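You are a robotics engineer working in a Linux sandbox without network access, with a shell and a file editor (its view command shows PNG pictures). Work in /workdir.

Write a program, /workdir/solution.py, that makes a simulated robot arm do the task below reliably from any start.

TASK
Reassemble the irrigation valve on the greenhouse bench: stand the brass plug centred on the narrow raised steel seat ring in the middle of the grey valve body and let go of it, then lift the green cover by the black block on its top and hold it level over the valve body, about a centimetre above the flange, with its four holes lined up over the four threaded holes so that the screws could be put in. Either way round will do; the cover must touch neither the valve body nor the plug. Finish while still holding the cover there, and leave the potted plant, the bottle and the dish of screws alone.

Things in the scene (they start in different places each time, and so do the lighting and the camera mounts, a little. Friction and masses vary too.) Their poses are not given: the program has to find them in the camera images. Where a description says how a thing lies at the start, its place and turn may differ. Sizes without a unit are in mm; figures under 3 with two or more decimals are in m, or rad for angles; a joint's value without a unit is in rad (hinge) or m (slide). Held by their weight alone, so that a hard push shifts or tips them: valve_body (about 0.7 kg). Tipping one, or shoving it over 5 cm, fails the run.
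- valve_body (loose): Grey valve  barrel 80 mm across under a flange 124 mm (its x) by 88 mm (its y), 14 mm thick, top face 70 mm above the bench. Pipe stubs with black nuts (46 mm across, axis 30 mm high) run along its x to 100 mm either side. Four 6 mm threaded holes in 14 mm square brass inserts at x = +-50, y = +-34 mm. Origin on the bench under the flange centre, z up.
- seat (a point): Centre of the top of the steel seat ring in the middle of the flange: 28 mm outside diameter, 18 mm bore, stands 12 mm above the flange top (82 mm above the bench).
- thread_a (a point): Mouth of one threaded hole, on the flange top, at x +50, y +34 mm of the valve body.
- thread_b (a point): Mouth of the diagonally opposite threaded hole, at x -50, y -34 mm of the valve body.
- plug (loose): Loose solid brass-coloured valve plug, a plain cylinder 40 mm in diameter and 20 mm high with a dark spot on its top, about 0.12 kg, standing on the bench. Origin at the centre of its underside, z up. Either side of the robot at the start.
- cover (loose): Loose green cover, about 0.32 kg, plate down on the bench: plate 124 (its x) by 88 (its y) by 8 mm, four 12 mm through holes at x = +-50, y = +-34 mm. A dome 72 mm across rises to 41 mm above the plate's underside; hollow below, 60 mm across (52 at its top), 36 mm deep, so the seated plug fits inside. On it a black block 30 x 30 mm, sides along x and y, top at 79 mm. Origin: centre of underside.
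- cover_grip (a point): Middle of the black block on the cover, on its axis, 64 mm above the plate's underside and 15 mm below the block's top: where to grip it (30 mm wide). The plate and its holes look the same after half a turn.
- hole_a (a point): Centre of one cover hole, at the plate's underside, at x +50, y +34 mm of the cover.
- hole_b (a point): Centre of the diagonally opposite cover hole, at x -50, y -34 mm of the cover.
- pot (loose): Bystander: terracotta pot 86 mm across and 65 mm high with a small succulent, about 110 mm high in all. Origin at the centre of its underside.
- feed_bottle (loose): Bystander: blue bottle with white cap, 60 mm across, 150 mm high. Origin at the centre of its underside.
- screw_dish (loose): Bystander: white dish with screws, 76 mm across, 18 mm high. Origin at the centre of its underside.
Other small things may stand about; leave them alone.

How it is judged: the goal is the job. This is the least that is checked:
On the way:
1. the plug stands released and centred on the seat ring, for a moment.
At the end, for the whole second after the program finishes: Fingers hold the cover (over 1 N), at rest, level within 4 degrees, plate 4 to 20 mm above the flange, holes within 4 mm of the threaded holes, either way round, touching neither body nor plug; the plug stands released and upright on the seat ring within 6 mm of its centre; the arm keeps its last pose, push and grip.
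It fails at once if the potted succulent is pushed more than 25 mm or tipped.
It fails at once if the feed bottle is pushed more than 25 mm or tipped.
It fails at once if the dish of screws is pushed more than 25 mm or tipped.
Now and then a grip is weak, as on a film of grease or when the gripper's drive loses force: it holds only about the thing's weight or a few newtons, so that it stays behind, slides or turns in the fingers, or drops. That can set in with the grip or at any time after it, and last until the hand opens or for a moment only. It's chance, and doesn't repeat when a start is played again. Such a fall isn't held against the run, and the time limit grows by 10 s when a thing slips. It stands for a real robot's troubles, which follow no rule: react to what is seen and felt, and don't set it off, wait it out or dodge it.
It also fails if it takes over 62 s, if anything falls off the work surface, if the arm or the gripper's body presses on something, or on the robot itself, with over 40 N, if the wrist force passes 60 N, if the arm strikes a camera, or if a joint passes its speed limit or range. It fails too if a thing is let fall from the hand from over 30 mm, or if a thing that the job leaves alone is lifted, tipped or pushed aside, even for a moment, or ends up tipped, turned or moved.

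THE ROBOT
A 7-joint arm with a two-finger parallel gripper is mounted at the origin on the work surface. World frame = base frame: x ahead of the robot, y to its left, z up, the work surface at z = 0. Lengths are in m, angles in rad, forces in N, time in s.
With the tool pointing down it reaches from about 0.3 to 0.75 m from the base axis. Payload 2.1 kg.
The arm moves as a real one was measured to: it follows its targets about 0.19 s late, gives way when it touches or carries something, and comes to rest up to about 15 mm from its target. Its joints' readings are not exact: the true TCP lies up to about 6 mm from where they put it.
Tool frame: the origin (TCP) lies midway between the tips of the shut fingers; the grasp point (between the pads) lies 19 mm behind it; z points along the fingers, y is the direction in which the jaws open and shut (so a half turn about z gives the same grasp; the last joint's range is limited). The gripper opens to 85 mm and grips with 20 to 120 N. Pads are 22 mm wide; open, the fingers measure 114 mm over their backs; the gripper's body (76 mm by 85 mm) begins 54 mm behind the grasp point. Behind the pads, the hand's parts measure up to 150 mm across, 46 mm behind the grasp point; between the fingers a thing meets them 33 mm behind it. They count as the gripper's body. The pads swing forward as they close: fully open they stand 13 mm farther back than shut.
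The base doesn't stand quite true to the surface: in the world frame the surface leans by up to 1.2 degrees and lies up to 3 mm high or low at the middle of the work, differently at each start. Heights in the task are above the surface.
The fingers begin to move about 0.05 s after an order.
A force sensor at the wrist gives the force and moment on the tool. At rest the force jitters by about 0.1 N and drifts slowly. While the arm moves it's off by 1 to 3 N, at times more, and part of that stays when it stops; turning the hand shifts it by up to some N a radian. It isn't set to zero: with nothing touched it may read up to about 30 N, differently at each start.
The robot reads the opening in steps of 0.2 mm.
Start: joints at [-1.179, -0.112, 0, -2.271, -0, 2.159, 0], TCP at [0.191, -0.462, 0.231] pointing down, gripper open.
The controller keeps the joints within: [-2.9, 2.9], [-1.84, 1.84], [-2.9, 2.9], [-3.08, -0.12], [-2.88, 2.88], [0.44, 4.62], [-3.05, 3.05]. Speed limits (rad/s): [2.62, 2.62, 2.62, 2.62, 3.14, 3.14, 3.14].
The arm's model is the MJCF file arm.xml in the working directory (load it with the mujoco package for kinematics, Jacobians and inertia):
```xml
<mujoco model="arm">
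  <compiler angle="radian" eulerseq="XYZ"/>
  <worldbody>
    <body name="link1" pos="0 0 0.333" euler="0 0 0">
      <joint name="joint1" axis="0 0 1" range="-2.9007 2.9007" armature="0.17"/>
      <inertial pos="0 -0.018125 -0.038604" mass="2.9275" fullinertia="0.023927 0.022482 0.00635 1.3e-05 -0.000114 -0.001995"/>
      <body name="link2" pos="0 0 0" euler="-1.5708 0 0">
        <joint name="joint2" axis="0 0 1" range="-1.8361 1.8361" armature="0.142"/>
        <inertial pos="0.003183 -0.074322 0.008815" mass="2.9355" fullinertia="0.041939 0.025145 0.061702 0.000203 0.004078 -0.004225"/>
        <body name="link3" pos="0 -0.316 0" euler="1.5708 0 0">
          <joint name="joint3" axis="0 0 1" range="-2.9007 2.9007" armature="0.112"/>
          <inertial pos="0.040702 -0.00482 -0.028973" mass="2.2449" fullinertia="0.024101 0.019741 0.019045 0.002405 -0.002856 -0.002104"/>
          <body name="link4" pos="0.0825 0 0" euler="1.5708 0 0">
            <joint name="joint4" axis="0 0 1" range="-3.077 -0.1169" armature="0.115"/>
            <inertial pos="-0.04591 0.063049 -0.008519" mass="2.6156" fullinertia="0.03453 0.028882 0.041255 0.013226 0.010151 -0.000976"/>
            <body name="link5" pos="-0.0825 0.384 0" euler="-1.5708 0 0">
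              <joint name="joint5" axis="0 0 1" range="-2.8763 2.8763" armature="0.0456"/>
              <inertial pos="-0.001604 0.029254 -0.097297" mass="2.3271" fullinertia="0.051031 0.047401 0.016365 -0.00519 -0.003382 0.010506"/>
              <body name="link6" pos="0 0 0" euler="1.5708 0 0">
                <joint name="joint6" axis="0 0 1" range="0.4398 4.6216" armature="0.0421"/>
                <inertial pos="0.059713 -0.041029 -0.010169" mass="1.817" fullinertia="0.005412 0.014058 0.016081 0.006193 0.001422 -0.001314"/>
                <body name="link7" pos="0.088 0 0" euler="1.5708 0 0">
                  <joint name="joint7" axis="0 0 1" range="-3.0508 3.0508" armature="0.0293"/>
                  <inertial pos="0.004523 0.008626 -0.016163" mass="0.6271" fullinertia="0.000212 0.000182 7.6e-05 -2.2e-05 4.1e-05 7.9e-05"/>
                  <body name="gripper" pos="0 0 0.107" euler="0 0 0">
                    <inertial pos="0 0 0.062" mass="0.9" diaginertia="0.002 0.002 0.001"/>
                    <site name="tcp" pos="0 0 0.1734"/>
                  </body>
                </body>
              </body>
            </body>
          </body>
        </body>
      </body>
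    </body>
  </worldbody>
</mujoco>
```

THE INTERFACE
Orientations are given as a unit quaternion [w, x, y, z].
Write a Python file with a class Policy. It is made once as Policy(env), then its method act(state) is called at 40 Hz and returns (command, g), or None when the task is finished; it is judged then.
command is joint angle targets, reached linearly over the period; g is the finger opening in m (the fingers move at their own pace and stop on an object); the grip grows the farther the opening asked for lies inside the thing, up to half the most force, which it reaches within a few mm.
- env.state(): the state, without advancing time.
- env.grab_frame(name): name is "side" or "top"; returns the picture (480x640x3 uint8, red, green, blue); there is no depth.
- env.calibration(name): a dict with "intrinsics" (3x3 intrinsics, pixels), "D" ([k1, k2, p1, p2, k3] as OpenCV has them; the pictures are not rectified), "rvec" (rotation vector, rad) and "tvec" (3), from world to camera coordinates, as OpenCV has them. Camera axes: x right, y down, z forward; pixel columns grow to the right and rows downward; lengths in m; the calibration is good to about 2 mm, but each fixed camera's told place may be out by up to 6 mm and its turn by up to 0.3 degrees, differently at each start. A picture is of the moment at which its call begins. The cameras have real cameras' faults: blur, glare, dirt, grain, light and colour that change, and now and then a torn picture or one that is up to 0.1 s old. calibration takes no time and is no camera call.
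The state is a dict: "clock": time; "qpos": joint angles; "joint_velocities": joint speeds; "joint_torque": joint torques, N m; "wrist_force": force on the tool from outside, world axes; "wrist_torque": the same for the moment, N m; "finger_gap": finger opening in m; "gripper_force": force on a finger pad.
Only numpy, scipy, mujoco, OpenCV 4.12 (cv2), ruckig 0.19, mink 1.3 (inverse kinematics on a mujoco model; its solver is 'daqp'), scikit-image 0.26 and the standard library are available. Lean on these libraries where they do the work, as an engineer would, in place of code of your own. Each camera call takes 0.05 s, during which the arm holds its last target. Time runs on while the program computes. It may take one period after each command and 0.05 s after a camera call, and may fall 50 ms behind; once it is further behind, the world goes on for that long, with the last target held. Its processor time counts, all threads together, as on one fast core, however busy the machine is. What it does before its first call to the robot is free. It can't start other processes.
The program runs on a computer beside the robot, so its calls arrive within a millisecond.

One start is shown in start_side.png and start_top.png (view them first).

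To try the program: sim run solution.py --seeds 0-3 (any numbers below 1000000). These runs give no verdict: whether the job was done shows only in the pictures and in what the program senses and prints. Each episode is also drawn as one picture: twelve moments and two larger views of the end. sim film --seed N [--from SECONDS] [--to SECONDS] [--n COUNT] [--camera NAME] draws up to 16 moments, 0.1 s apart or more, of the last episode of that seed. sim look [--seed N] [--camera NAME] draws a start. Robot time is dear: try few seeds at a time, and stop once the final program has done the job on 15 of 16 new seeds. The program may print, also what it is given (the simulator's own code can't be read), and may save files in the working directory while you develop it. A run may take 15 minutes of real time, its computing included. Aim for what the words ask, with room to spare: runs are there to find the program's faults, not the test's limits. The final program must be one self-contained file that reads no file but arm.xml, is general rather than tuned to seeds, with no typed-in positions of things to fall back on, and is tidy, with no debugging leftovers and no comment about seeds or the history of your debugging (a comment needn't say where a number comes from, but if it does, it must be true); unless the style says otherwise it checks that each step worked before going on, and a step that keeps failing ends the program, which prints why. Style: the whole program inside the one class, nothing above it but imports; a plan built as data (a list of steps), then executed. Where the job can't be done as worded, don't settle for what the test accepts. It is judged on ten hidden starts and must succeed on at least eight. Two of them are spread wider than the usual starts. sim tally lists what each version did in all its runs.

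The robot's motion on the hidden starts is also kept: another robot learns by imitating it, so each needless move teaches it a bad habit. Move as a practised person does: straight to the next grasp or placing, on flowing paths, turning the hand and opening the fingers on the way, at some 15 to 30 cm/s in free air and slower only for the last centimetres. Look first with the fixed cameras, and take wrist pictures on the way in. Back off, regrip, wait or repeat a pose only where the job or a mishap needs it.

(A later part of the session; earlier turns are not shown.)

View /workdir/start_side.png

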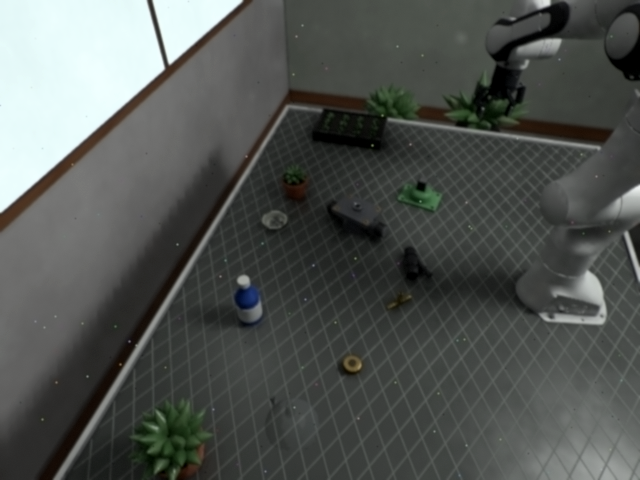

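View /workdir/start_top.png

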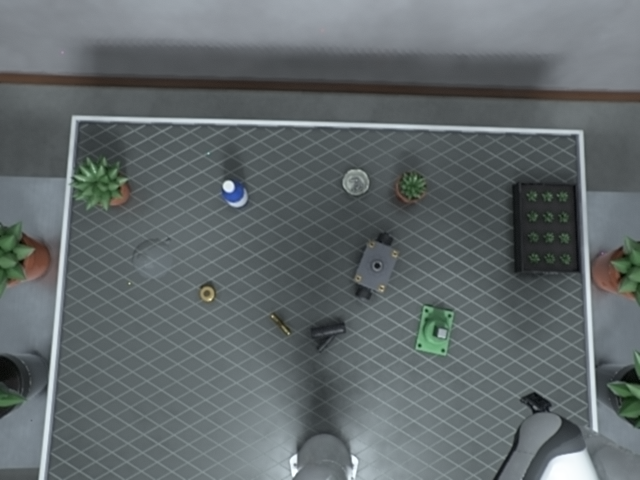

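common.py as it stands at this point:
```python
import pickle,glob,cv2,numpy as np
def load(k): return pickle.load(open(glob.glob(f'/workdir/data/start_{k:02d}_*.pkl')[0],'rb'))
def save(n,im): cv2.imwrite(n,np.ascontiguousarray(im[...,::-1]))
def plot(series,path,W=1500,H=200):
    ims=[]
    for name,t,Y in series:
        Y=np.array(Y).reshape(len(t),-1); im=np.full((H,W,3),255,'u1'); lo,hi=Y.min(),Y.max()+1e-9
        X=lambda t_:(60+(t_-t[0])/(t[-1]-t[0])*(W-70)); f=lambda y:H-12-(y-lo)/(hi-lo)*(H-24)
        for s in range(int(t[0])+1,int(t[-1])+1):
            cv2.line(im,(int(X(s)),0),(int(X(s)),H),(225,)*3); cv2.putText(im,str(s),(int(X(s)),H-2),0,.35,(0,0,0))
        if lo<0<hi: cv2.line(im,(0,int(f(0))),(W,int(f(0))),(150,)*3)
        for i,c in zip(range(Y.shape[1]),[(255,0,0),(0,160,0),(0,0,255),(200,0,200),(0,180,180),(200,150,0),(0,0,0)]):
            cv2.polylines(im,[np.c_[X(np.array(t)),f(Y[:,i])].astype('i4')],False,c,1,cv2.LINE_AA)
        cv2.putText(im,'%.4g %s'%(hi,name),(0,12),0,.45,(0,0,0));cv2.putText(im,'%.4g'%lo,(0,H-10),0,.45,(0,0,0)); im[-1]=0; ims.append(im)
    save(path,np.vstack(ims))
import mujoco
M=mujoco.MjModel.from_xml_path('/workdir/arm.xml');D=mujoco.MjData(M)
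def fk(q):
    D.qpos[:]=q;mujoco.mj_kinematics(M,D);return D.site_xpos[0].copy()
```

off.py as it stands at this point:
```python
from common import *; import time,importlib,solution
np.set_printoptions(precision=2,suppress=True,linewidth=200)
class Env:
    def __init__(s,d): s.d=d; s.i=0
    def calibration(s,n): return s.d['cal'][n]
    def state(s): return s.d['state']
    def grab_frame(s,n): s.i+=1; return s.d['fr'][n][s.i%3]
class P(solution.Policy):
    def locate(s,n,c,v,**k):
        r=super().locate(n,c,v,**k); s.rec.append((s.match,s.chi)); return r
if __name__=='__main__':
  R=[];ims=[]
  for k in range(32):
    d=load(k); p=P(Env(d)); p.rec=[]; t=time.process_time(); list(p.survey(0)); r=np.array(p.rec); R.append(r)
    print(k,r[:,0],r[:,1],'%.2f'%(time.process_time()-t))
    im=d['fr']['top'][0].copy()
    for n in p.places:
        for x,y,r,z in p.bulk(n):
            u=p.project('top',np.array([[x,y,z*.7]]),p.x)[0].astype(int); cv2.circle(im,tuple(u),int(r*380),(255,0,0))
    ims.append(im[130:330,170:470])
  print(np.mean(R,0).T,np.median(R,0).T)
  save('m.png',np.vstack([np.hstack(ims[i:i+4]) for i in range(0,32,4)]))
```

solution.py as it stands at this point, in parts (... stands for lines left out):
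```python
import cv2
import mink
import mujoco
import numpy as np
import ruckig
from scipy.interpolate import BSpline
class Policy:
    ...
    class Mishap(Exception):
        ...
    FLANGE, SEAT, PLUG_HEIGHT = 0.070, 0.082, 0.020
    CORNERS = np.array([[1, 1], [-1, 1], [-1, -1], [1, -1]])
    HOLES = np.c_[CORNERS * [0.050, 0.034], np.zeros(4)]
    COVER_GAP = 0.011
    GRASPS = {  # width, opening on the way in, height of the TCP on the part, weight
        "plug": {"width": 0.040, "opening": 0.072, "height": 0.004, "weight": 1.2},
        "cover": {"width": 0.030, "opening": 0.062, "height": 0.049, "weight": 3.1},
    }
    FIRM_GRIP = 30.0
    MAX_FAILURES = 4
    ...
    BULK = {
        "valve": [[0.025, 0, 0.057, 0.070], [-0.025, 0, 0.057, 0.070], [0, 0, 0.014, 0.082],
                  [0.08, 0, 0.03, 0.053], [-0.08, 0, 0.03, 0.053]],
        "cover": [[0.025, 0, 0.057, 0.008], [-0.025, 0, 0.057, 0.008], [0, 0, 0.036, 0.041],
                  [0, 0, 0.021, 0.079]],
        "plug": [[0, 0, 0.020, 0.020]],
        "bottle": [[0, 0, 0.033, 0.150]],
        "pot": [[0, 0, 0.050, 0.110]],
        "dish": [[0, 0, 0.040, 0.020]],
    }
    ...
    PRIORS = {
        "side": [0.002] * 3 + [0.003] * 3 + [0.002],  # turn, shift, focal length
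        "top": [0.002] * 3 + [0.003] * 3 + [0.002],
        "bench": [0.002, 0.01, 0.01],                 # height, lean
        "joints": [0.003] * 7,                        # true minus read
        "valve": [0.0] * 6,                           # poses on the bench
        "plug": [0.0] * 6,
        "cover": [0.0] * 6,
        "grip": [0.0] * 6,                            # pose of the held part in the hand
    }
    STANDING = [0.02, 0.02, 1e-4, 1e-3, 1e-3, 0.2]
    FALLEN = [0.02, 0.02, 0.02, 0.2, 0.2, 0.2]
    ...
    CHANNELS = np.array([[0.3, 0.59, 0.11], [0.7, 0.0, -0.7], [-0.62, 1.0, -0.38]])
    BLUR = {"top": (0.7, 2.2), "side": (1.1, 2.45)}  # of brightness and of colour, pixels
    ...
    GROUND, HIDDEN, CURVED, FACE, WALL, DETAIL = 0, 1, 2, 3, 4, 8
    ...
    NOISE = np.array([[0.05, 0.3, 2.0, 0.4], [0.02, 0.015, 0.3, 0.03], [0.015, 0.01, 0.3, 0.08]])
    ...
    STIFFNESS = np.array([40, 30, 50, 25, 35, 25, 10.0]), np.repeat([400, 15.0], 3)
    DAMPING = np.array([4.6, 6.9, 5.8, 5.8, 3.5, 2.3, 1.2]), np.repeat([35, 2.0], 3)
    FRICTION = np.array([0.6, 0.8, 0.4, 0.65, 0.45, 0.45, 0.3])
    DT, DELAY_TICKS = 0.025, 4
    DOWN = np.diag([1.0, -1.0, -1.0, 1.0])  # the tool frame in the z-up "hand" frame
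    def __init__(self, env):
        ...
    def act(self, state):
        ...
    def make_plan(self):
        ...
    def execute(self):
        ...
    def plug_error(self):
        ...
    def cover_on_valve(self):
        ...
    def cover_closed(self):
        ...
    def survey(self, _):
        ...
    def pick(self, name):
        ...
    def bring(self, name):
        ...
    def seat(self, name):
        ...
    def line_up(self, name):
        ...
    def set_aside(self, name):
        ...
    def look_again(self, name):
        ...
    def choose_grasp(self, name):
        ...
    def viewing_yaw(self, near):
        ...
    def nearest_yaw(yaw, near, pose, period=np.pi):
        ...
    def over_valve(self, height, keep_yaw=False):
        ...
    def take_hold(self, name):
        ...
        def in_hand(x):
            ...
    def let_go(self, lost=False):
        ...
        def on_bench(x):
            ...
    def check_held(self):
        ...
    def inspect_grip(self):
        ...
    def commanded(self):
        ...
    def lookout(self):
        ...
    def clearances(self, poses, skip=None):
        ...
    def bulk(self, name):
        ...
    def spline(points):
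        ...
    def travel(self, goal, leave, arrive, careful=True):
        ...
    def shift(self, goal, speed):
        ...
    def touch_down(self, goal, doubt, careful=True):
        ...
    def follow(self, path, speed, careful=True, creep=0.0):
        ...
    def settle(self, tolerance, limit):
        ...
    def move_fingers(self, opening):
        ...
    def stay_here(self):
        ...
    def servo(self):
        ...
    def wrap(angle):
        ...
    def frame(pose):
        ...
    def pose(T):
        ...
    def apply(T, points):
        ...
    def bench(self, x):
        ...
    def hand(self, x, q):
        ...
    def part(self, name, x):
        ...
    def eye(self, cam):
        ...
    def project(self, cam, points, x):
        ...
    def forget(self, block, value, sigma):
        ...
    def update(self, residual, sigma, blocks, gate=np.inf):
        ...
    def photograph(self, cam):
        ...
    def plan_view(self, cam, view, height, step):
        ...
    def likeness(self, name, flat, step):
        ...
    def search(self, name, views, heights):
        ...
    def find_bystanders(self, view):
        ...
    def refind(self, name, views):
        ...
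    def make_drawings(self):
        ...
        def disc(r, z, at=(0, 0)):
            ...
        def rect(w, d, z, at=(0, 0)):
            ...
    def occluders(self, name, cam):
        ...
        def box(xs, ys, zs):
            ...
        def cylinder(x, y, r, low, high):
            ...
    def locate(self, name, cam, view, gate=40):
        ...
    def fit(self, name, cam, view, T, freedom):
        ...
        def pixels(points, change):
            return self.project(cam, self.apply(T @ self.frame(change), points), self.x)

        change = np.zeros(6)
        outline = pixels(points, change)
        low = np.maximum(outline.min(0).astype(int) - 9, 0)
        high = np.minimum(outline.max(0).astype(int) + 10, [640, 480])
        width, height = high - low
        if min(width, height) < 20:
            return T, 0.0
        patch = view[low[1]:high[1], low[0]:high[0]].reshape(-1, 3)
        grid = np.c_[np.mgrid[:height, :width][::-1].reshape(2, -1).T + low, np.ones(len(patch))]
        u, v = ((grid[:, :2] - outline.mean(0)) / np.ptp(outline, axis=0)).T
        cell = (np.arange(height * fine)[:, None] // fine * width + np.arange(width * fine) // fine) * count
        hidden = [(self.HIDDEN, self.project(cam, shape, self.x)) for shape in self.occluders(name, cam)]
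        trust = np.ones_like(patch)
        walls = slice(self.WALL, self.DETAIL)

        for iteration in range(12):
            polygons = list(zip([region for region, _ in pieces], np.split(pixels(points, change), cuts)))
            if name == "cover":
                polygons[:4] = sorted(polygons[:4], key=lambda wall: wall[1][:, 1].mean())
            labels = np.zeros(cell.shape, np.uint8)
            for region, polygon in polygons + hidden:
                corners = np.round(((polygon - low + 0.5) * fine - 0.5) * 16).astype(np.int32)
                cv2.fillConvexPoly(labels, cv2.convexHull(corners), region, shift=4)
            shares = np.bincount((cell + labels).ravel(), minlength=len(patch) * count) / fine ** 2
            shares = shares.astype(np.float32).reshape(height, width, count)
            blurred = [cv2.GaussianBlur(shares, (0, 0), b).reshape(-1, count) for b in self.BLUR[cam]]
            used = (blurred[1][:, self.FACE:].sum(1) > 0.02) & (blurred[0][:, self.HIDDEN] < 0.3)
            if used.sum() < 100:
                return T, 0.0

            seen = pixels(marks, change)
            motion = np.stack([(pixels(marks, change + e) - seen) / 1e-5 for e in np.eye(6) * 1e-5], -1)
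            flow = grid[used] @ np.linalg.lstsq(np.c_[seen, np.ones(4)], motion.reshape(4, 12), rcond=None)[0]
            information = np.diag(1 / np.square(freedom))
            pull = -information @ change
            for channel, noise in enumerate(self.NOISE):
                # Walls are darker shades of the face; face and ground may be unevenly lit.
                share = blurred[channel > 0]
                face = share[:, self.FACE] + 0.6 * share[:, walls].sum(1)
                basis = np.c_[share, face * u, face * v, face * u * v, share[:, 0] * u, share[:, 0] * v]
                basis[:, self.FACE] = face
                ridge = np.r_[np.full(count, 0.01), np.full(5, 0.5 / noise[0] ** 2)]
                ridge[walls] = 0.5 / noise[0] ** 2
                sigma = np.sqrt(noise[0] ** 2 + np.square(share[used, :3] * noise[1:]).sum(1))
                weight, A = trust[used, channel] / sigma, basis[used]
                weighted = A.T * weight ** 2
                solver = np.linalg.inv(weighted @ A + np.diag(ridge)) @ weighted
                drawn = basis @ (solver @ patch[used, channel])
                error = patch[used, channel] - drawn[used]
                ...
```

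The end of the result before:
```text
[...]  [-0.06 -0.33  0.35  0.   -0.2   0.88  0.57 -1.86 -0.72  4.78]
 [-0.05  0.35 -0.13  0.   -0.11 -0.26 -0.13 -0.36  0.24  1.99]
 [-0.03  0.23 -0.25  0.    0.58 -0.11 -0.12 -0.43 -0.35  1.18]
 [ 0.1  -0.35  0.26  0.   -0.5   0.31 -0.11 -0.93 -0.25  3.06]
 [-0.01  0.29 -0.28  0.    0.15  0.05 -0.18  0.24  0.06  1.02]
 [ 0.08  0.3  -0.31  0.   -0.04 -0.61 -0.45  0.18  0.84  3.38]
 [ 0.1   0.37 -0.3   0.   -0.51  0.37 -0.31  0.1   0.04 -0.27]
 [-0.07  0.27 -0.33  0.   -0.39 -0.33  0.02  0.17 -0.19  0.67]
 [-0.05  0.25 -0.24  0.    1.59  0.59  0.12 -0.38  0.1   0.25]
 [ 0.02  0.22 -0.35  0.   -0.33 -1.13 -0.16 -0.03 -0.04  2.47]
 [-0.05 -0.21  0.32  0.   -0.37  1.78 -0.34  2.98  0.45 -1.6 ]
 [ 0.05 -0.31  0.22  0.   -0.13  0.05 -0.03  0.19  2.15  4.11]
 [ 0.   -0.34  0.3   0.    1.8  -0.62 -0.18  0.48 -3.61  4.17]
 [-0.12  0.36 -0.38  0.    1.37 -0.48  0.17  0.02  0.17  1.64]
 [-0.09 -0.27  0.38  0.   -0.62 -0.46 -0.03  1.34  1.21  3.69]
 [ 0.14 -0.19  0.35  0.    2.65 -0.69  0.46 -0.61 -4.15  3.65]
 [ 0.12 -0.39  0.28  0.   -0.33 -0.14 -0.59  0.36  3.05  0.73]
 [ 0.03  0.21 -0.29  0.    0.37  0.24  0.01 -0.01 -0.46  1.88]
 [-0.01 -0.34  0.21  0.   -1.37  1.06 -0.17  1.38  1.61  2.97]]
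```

```bash
cd /workdir; mkdir -p logs; cat > dev_tail.py <<'E'

import pickle, os, time
np.set_printoptions(precision=2, suppress=True, linewidth=200)
Base = Policy
class Policy(Base):
    def __init__(s, env):
        s.log=[]; s.looks=[]; s.chi=0
        super().__init__(env)
    def locate(s,n,c,v,**k):
        x,P=s.x.copy(),s.P.copy(); T0=s.part(n,s.x)
        r=super().locate(n,c,v,**k)
        s.looks.append(dict(n=n,c=c,v=v.astype('f2'),x=x,P=P,st=s.state,held=s.held,places=dict(s.places),ok=r))
        if s.state['clock']>.3 or not r:
            rel=lambda x:s.pose(np.linalg.inv(s.part('valve',x))@s.part(n,x))
            H=np.stack([(rel(s.x+e)-rel(s.x))/1e-6 for e in np.eye(len(s.x))*1e-6],1) if 0 else None
            print('  %.2f look %s %s ok=%d m=%.2f chi=%.1f moved'%(s.state['clock'],n,c,r,s.match,s.chi),(s.part(n,s.x)-T0)[:3,3]*1e3,'rel',rel(s.x)*[1e3,1e3,1e3,57,57,57],'grip',s.x[s.at['grip']]*[1e3,1e3,1e3,57,57,57],'F %.0f'%s.state['gripper_force'])
        return r
    def act(s,st):
        r=super().act(st)
        if r is None:
            name='/workdir/logs/%d_%d.pkl'%(time.time(),os.getpid())
            pickle.dump(dict(cal=s.cameras,log=s.log,looks=s.looks,x=s.x,P=s.P),open(name,'wb')); print(name, 'joints',s.x[s.at['joints']]*1e3)
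        else: s.log.append((st,s.trail[0].copy(),r[0],r[1]))
        return r
E
cat > go.sh <<'E'
cat solution.py dev_tail.py > dev.py; sim run dev.py --seeds $1
E
cat > pl.py <<'E'
from common import *; import sys
d=pickle.load(open(sys.argv[1],'rb')); log=d['log']
if len(sys.argv)>2: log=[l for l in log if float(sys.argv[2])<l[0]['clock']<float(sys.argv[3])]
t=np.array([l[0]['clock'] for l in log]); q=np.array([l[0]['qpos'] for l in log]); r=np.array([l[1] for l in log])
F=np.array([l[0]['wrist_force'] for l in log]); X=np.array([fk(x) for x in q])
plot([('pos',t,X),('z',t,X[:,2]),('speed',t,np.linalg.norm(np.gradient(X,t,axis=0),axis=1)),('qd',t,[l[0]['joint_velocities'] for l in log]),('err ref',t,np.clip([fk(a)-fk(b) for a,b in zip(q,r)],-.01,.01)),('F',t,F-F[0]),('gap',t,[[l[0]['finger_gap'],l[0]['gripper_force']/1000] for l in log])],'m2.png')
E
sh go.sh 0-3
```

```text
seed 0: ran (15.66 s, 0.23 s of it while the program computed)
  peaks (forces smoothed over 0.04 s; joint_speed as a share of its limit): {'wrist_N': 8.2, 'joint_speed': 0.34}
  printed:
      6.61 look plug side ok=1 m=0.99 chi=2.0 moved [-0.97 -0.4  -1.41] rel [ -1.55  -0.33  98.13  -0.11   0.32 -41.72] grip [ 1.72 -0.01 -3.38  0.   -0.21 -0.  ] F 60
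      7.41 look plug side ok=1 m=1.00 chi=2.1 moved [-0.21  0.86 -0.27] rel [  0.06   1.39  82.14  -0.08  -0.2  -41.71] grip [ 2.04  0.01 -3.36  0.07 -0.27 -0.  ] F 0
      10.31 look cover side ok=1 m=1.00 chi=9.6 moved [1.06 0.62 0.32] rel [  36.7  -371.1    -0.02   -0.01   -0.01   58.5 ] grip [ 3.85 -0.09 -3.51  0.07 -0.33 -0.  ] F 60
      13.23 look cover side ok=1 m=0.99 chi=1.2 moved [-1.15 -0.51  0.14] rel [ -1.27  -0.93 124.17  -0.13   0.15   0.13] grip [  2.18  -0.19 -49.28  -0.11  -0.06  89.71] F 60
      14.36 look cover side ok=1 m=0.99 chi=2.6 moved [-0.2  -0.48 -0.06] rel [ 0.25 -0.22 81.5   0.03  0.04  0.07] grip [  2.36  -0.15 -49.12  -0.17  -0.02  89.77] F 60
    Holding the cover 11.5 mm up, holes within 0.4 mm (estimated).
    /workdir/logs/1799214618_27745.pkl joints [ 2.22  1.72  2.07 -2.62  0.55 -1.16 -1.2 ]
seed 1: ran (17.04 s, 0.22 s of it while the program computed)
  peaks (forces smoothed over 0.04 s; joint_speed as a share of its limit): {'wrist_N': 8.93, 'joint_speed': 0.34}
  printed:
      6.77 look plug side ok=1 m=0.99 chi=3.9 moved [-2.49  0.09 -1.97] rel [ -3.11   2.59  98.     0.21   0.16 -94.84] grip [ 1.49  0.02 -3.5   0.35 -0.12 -0.  ] F 60
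      7.77 look plug side ok=1 m=1.00 chi=0.9 moved [ 0.02  0.6  -0.14] rel [  1.08   0.1   81.63  -0.19  -0.4  -94.92] grip [ 1.55  0.02 -3.35  0.32 -0.11 -0.  ] F 0
      10.99 look cover side ok=1 m=0.99 chi=5.6 moved [-0.09  0.13  0.51] rel [-252.81 -388.35    0.02   -0.01    0.01  -18.41] grip [ 2.14  0.07 -3.25  0.25 -0.12 -0.  ] F 61
      14.09 look cover side ok=1 m=0.98 chi=13.8 moved [ 1.37 -0.81 -0.67] rel [  1.04  -0.16 123.74   0.18   0.41   0.37] grip [  1.2    0.18 -49.08  -0.45   0.29  89.99] F 60
      15.69 look cover side ok=1 m=0.98 chi=15.4 moved [ 0.8  -0.28 -0.55] rel [ 0.46  0.36 80.62  0.37  0.06 -0.24] grip [  1.53   0.28 -50.36  -0.58   0.55  89.9 ] F 60
    Holding the cover 10.6 mm up, holes within 0.8 mm (estimated).
    /workdir/logs/1799214615_27747.pkl joints [ 1.83  1.86  1.23 -2.55  0.95  0.11 -1.85]
seed 2: ran (27.18 s, 0.88 s of it while the program computed)
  peaks (forces smoothed over 0.04 s; joint_speed as a share of its limit): {'wrist_N': 9.86, 'joint_speed': 0.34}
  printed:
      8.07 look plug side ok=1 m=0.99 chi=3.0 moved [ 2.12 -0.82 -1.06] rel [  3.56   2.95  99.36  -0.17  -0.   -46.1 ] grip [ 3.06  0.09 -5.93 -0.32 -0.25 -0.  ] F 61
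      9.27 look plug side ok=1 m=1.00 chi=0.4 moved [ 0.22  0.27 -0.09] rel [ -1.17   2.76  81.57  -0.18   0.09 -46.22] grip [ 0.7   0.19 -2.87 -0.22  0.19 -0.  ] F 0
    9.3 s: seat plug: the plug stands 3.0 mm off centre
      12.59 look cover top ok=1 m=0.99 chi=2.1 moved [ 1.21 -2.02 -0.15] rel [ -60.55 -249.42   -0.02    0.      0.    -19.74] grip [ 0.68  0.2  -2.9  -0.19  0.18 -0.  ] F 0
      12.59 look cover side ok=1 m=1.00 chi=9.2 moved [-0.24  0.25  0.  ] rel [ -60.66 -249.39   -0.01   -0.     -0.    -20.17] grip [ 0.53  0.22 -2.72 -0.13  0.16 -0.  ] F 0
      12.59 look plug top ok=1 m=0.99 chi=0.0 moved [0.64 0.28 0.06] rel [ 0.01  3.89 70.05 -0.05  0.06 23.39] grip [ 0.52  0.22 -2.71 -0.13  0.16 -0.  ] F 0
      12.59 look plug side ok=1 m=0.98 chi=0.5 moved [-1.52  0.84 12.86] rel [-1.76  4.27 82.89 -0.1  -0.14 23.39] grip [ 0.54  0.22 -2.72 -0.13  0.16 -0.  ] F 0
      12.59 look plug top ok=1 m=0.99 chi=0.0 moved [0.07 0.03 0.01] rel [-1.71  4.33 82.9  -0.1  -0.14 23.39] grip [ 0.54  0.22 -2.72 -0.13  0.16 -0.  ] F 0
      12.59 look plug side ok=1 m=0.98 chi=0.0 moved [-0.09  0.02  0.32] rel [-1.8   4.31 83.22 -0.1  -0.15 23.39] grip [ 0.55  0.22 -2.73 -0.14  0.16 -0.  ] F 0
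      12.59 look plug top ok=1 m=0.99 chi=0.0 moved [0.04 0.01 0.  ] rel [-1.77  4.34 83.23 -0.1  -0.14 23.39] grip [ 0.55  0.22 -2.73 -0.14  0.16 -0.  ] F 0
      12.59 look plug side ok=1 m=0.98 chi=0.0 moved [-0.05 -0.01 -0.01] rel [-1.81  4.31 83.22 -0.1  -0.15 23.39] grip [ 0.55  0.22 -2.74 -0.14  0.16 -0.  ] F 0
      12.59 look valve top ok=1 m=0.98 chi=0.0 moved [0.07 0.08 0.  ] rel [ 0. -0.  0. -0.  0.  0.] grip [ 0.56  0.22 -2.73 -0.14  0.16 -0.  ] F 0
      12.59 look valve side ok=1 m=0.98 chi=0.0 moved [ 0.05  0.02 -0.02] rel [ 0.  0.  0. -0. -0. -0.] grip [ 0.6   0.22 -2.76 -0.15  0.16 -0.  ] F 0
      18.36 look plug side ok=1 m=0.99 chi=0.5 moved [-0.84  0.2   0.14] rel [ -1.03  -0.8   98.51  -2.3    3.25 -56.25] grip [-0.13 -0.81 -4.15 -3.94 -0.16  0.  ] F 60
      19.23 look plug side ok=1 m=0.99 chi=0.2 moved [-0.02 -0.26  0.04] rel [  1.05  -0.56  82.21  -1.77   2.55 -56.21] grip [ 0.19 -0.59 -4.75 -3.1  -0.09  0.  ] F 0
      22.06 look cover side ok=1 m=1.00 chi=9.8 moved [ 2.09  0.24 -0.19] rel [ -59.44 -247.63   -0.     -0.01   -0.01  -20.01] grip [ 3.59 -0.77 -4.16 -4.01 -0.04 -0.  ] F 59
      24.56 look cover side ok=1 m=1.00 chi=3.3 moved [ 1.08 -0.83  0.17] rel [  0.9    0.81 123.73  -0.15   0.02  -0.23] grip [  2.91   0.15 -47.88  -0.16  -0.12  -0.08] F 59
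      25.88 look cover side ok=1 m=1.00 chi=2.4 moved [ 0.02 -0.4   0.15] rel [ 0.51 -0.74 81.09 -0.26 -0.08  0.05] grip [  3.06   0.11 -47.78  -0.24  -0.14  -0.07] F 59
    Holding the cover 11.1 mm up, holes within 1.0 mm (estimated).
    /workdir/logs/1799214630_27749.pkl joints [ 1.59  1.86  1.54 -1.5   0.72 -0.55  0.3 ]
seed 3: ran (15.22 s, 0.2 s of it while the program computed)
  peaks (forces smoothed over 0.04 s; joint_speed as a share of its limit): {'wrist_N': 9.1, 'joint_speed': 0.27}
  printed:
      6.60 look plug side ok=1 m=0.99 chi=1.3 moved [0.08 0.37 0.92] rel [ -2.38  -2.25 100.44  -0.21   0.17 -74.25] grip [ 0.42 -0.07 -3.1  -0.07  0.13 -0.  ] F 61
      7.72 look plug side ok=1 m=0.99 chi=2.5 moved [-1.19 -0.03 -0.09] rel [ -0.85   0.85  81.33   0.03  -0.06 -74.38] grip [-1.41  0.03 -1.39  0.26  0.36  0.  ] F 0
      10.22 look cover side ok=1 m=0.99 chi=14.5 moved [-0.28 -1.42  0.65] rel [  18.98 -247.27    0.01   -0.02   -0.02  -17.02] grip [ 0.24  0.26 -1.09  0.51  0.18  0.  ] F 62
      12.82 look cover side ok=1 m=0.98 chi=29.7 moved [ 0.97  2.14 -0.41] rel [ -2.23   2.92 123.8    0.25  -0.45  -0.14] grip [ -1.56  -0.42 -51.42   0.66   0.16  89.3 ] F 62
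      13.93 look cover side ok=1 m=0.98 chi=16.2 moved [-0.46 -0.46 -0.12] rel [ 0.4  -0.41 81.05  0.17 -0.04  0.25] grip [ -0.12  -0.29 -50.97   0.96   0.34  89.49] F 62
    Holding the cover 11.0 mm up, holes within 0.8 mm (estimated).
    /workdir/logs/1799214617_27750.pkl joints [ 1.12 -1.83 -0.49  0.22  2.    0.24  0.46]
seed 0 drawn, picture: /workdir/pics/film_38_0.png
seed 1 drawn, picture: /workdir/pics/film_38_1.png
seed 2 drawn, picture: /workdir/pics/film_38_2.png
seed 3 drawn, picture: /workdir/pics/film_38_3.png
4 run
```

```bash
cd /workdir; python pl.py logs/1799214617_27750.pkl
```

View /workdir/m2.png

View /workdir/pics/film_38_3.png

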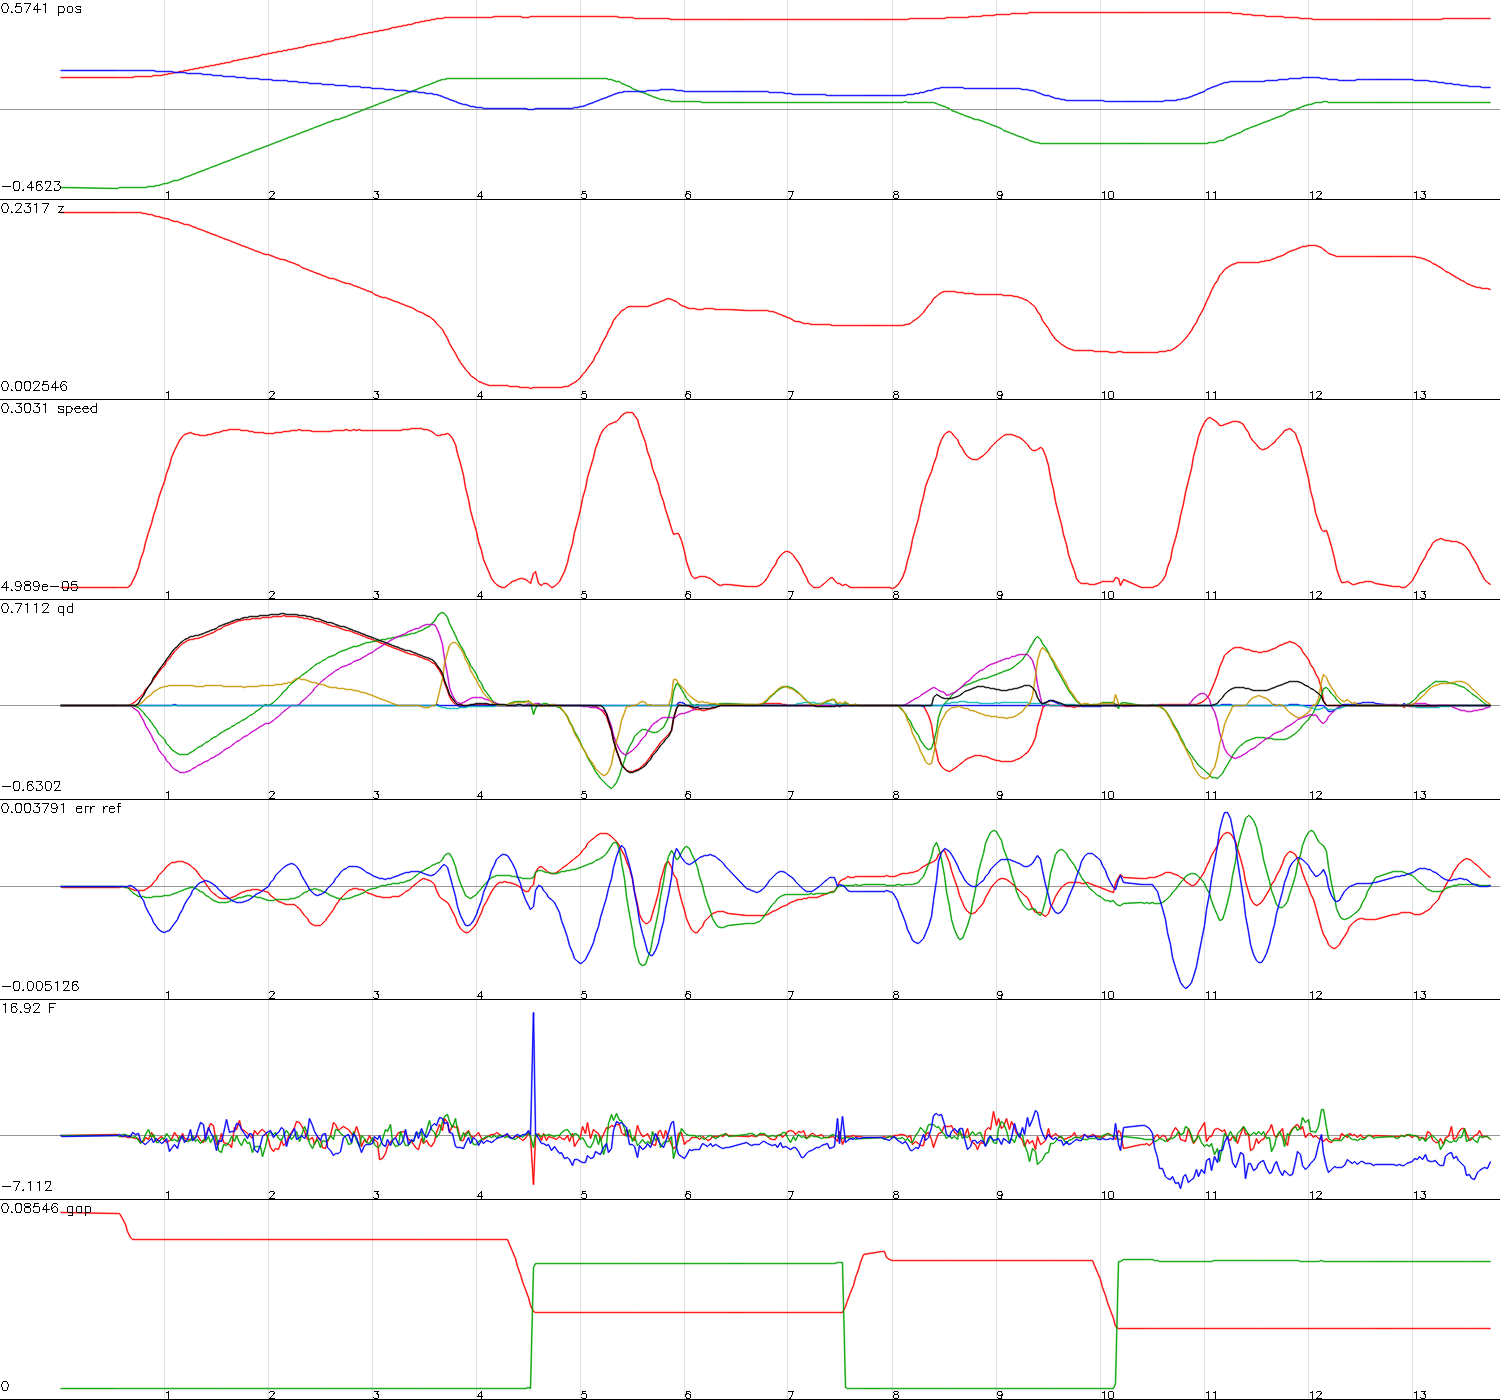

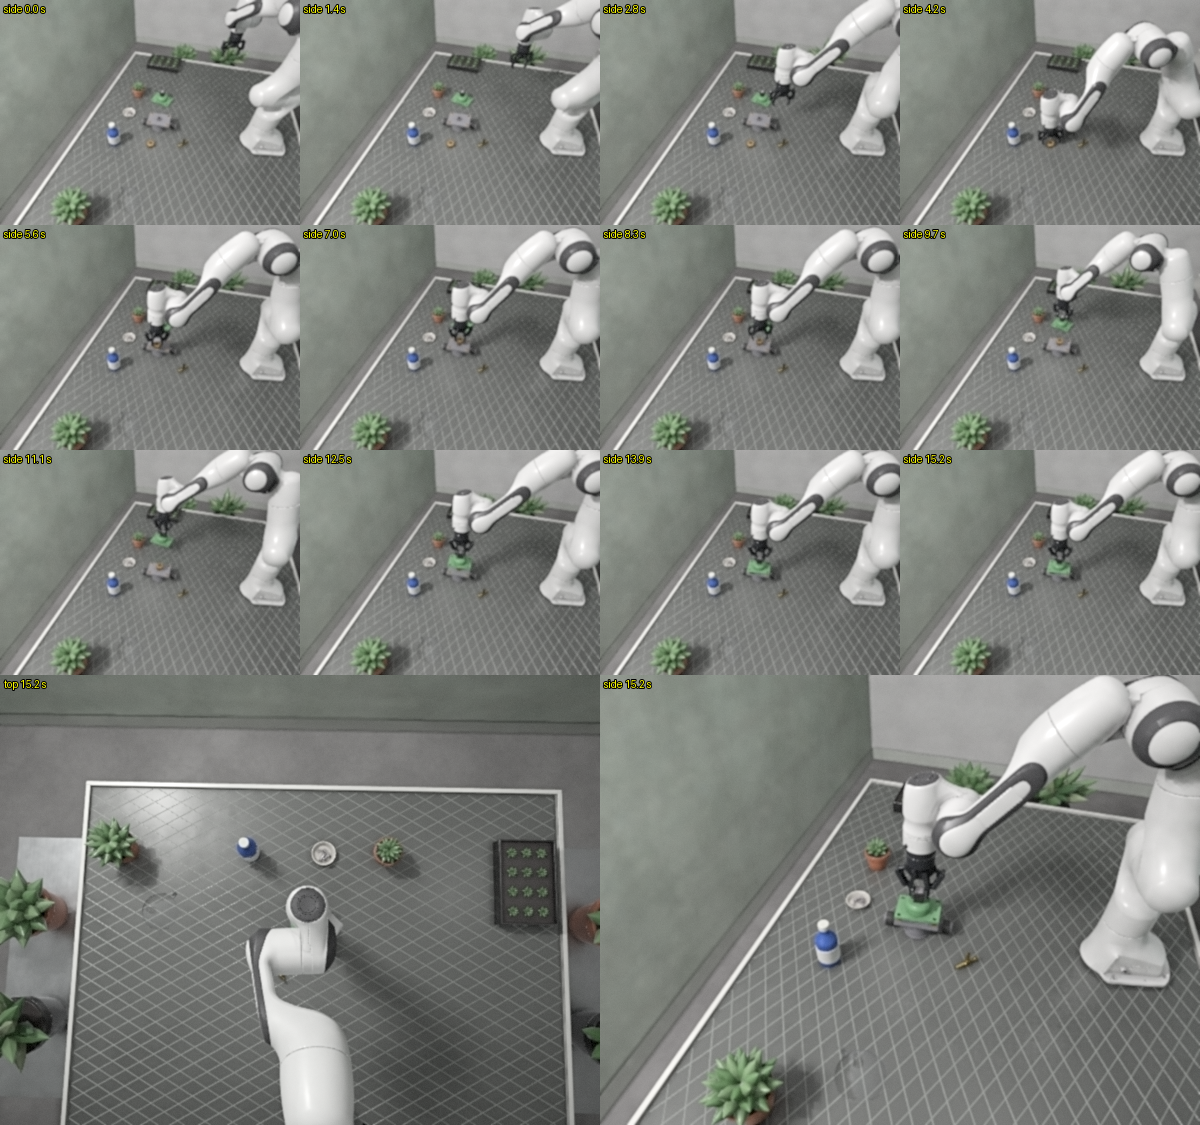

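```bash
cd /workdir; cat > t7.py <<'E'
from off import *; import sys,inspect,textwrap
src=textwrap.dedent(inspect.getsource(solution.Policy.fit)).replace("error = patch[used, channel] - drawn[used]","error = patch[used, channel] - drawn[used]; self.dr[channel]=(drawn*used).reshape(height,width); self.pa=patch.reshape(height,width,3)")
ns={'np':np,'cv2':cv2}; exec(src,ns)
class Q(P):
    fit=ns['fit']
def mk(d,l):
    p=Q(Env(dict(cal=d['cal'],state=l['st'])));p.rec=[];p.x=l['x'].copy();p.P=l['P'].copy();p.held=l['held'];p.places=l['places'];p.dr={};return p
if __name__=='__main__':
  inv=np.linalg.inv(Q.CHANNELS); rows=[]
  for f in sorted(glob.glob('logs/*.pkl'))[int(sys.argv[2]):int(sys.argv[3])]:
    d=pickle.load(open(f,'rb'))
    for l in d['looks']:
        if l['n']!=sys.argv[1] or l['c']!='side' or l['st']['clock']<1 or (l['n']=='cover' and not l['held']): continue
        p=mk(d,l); p.locate(l['n'],'side',l['v'].astype('f4')); dr=np.dstack([p.dr[c] for c in range(3)]); m=dr[...,:1]!=0
        g=lambda a:cv2.resize(np.clip(a,0,255).astype('u1'),(250,200),interpolation=cv2.INTER_CUBIC)
        e=(p.pa-dr)*m; k=2 if l['n']=='cover' else 1
        rows.append(np.hstack([g(p.pa@inv.T*90),g(dr@inv.T*90),g(np.dstack([128+e[...,0]*200]*3)),g(np.dstack([p.pa[...,k]*250+50]*3)),g(np.dstack([128+e[...,k]*800]*3))])); print(p.rec)
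  save('m.png',np.vstack(rows[:8]))
E
python t7.py cover 0 4; cp m.png m2.png; python t7.py plug 0 4
```

View /workdir/m2.png

View /workdir/m.png

```text
[(np.float64(0.982902693402895), np.float64(13.748810221530453))]
[(np.float64(0.9788146340302407), np.float64(15.4022096625285))]
[(np.float64(0.982274652116317), np.float64(29.73009197047112))]
[(np.float64(0.9812278748002071), np.float64(16.064726233303368))]
[(np.float64(0.9941335800541197), np.float64(1.145927517483598))]
[(np.float64(0.9911729137884705), np.float64(1.9948159220515944))]
[(np.float64(0.9951635122982674), np.float64(3.3383502556595857))]
[(np.float64(0.9964031103843646), np.float64(2.4174931975847898))]
[(np.float64(0.9874509018382341), np.float64(3.8995017427081824))]
[(np.float64(0.9962641626172509), np.float64(0.8761069299113048))]
[(np.float64(0.987856071904863), np.float64(1.249383642666248))]
[(np.float64(0.9938827713377392), np.float64(2.468335540127204))]
[(np.float64(0.9908961555569458), np.float64(2.1069644538598014))]
[(np.float64(0.9952007795050017), np.float64(2.0861736028915656))]
[(np.float64(0.9863717756857474), np.float64(2.9676280768179213))]
[(np.float64(0.9958926092553517), np.float64(0.442208246336013))]
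[(np.float64(0.9808519517663941), np.float64(0.43619141444727105))]
[(np.float64(0.9813944167633396), np.float64(0.017027284800351886))]
[(np.float64(0.9814566949060678), np.float64(0.014892714693232272))]
[(np.float64(0.9940255103047231), np.float64(0.5436789345612802))]
[(np.float64(0.9915325743639309), np.float64(0.18897297140237693))]
```

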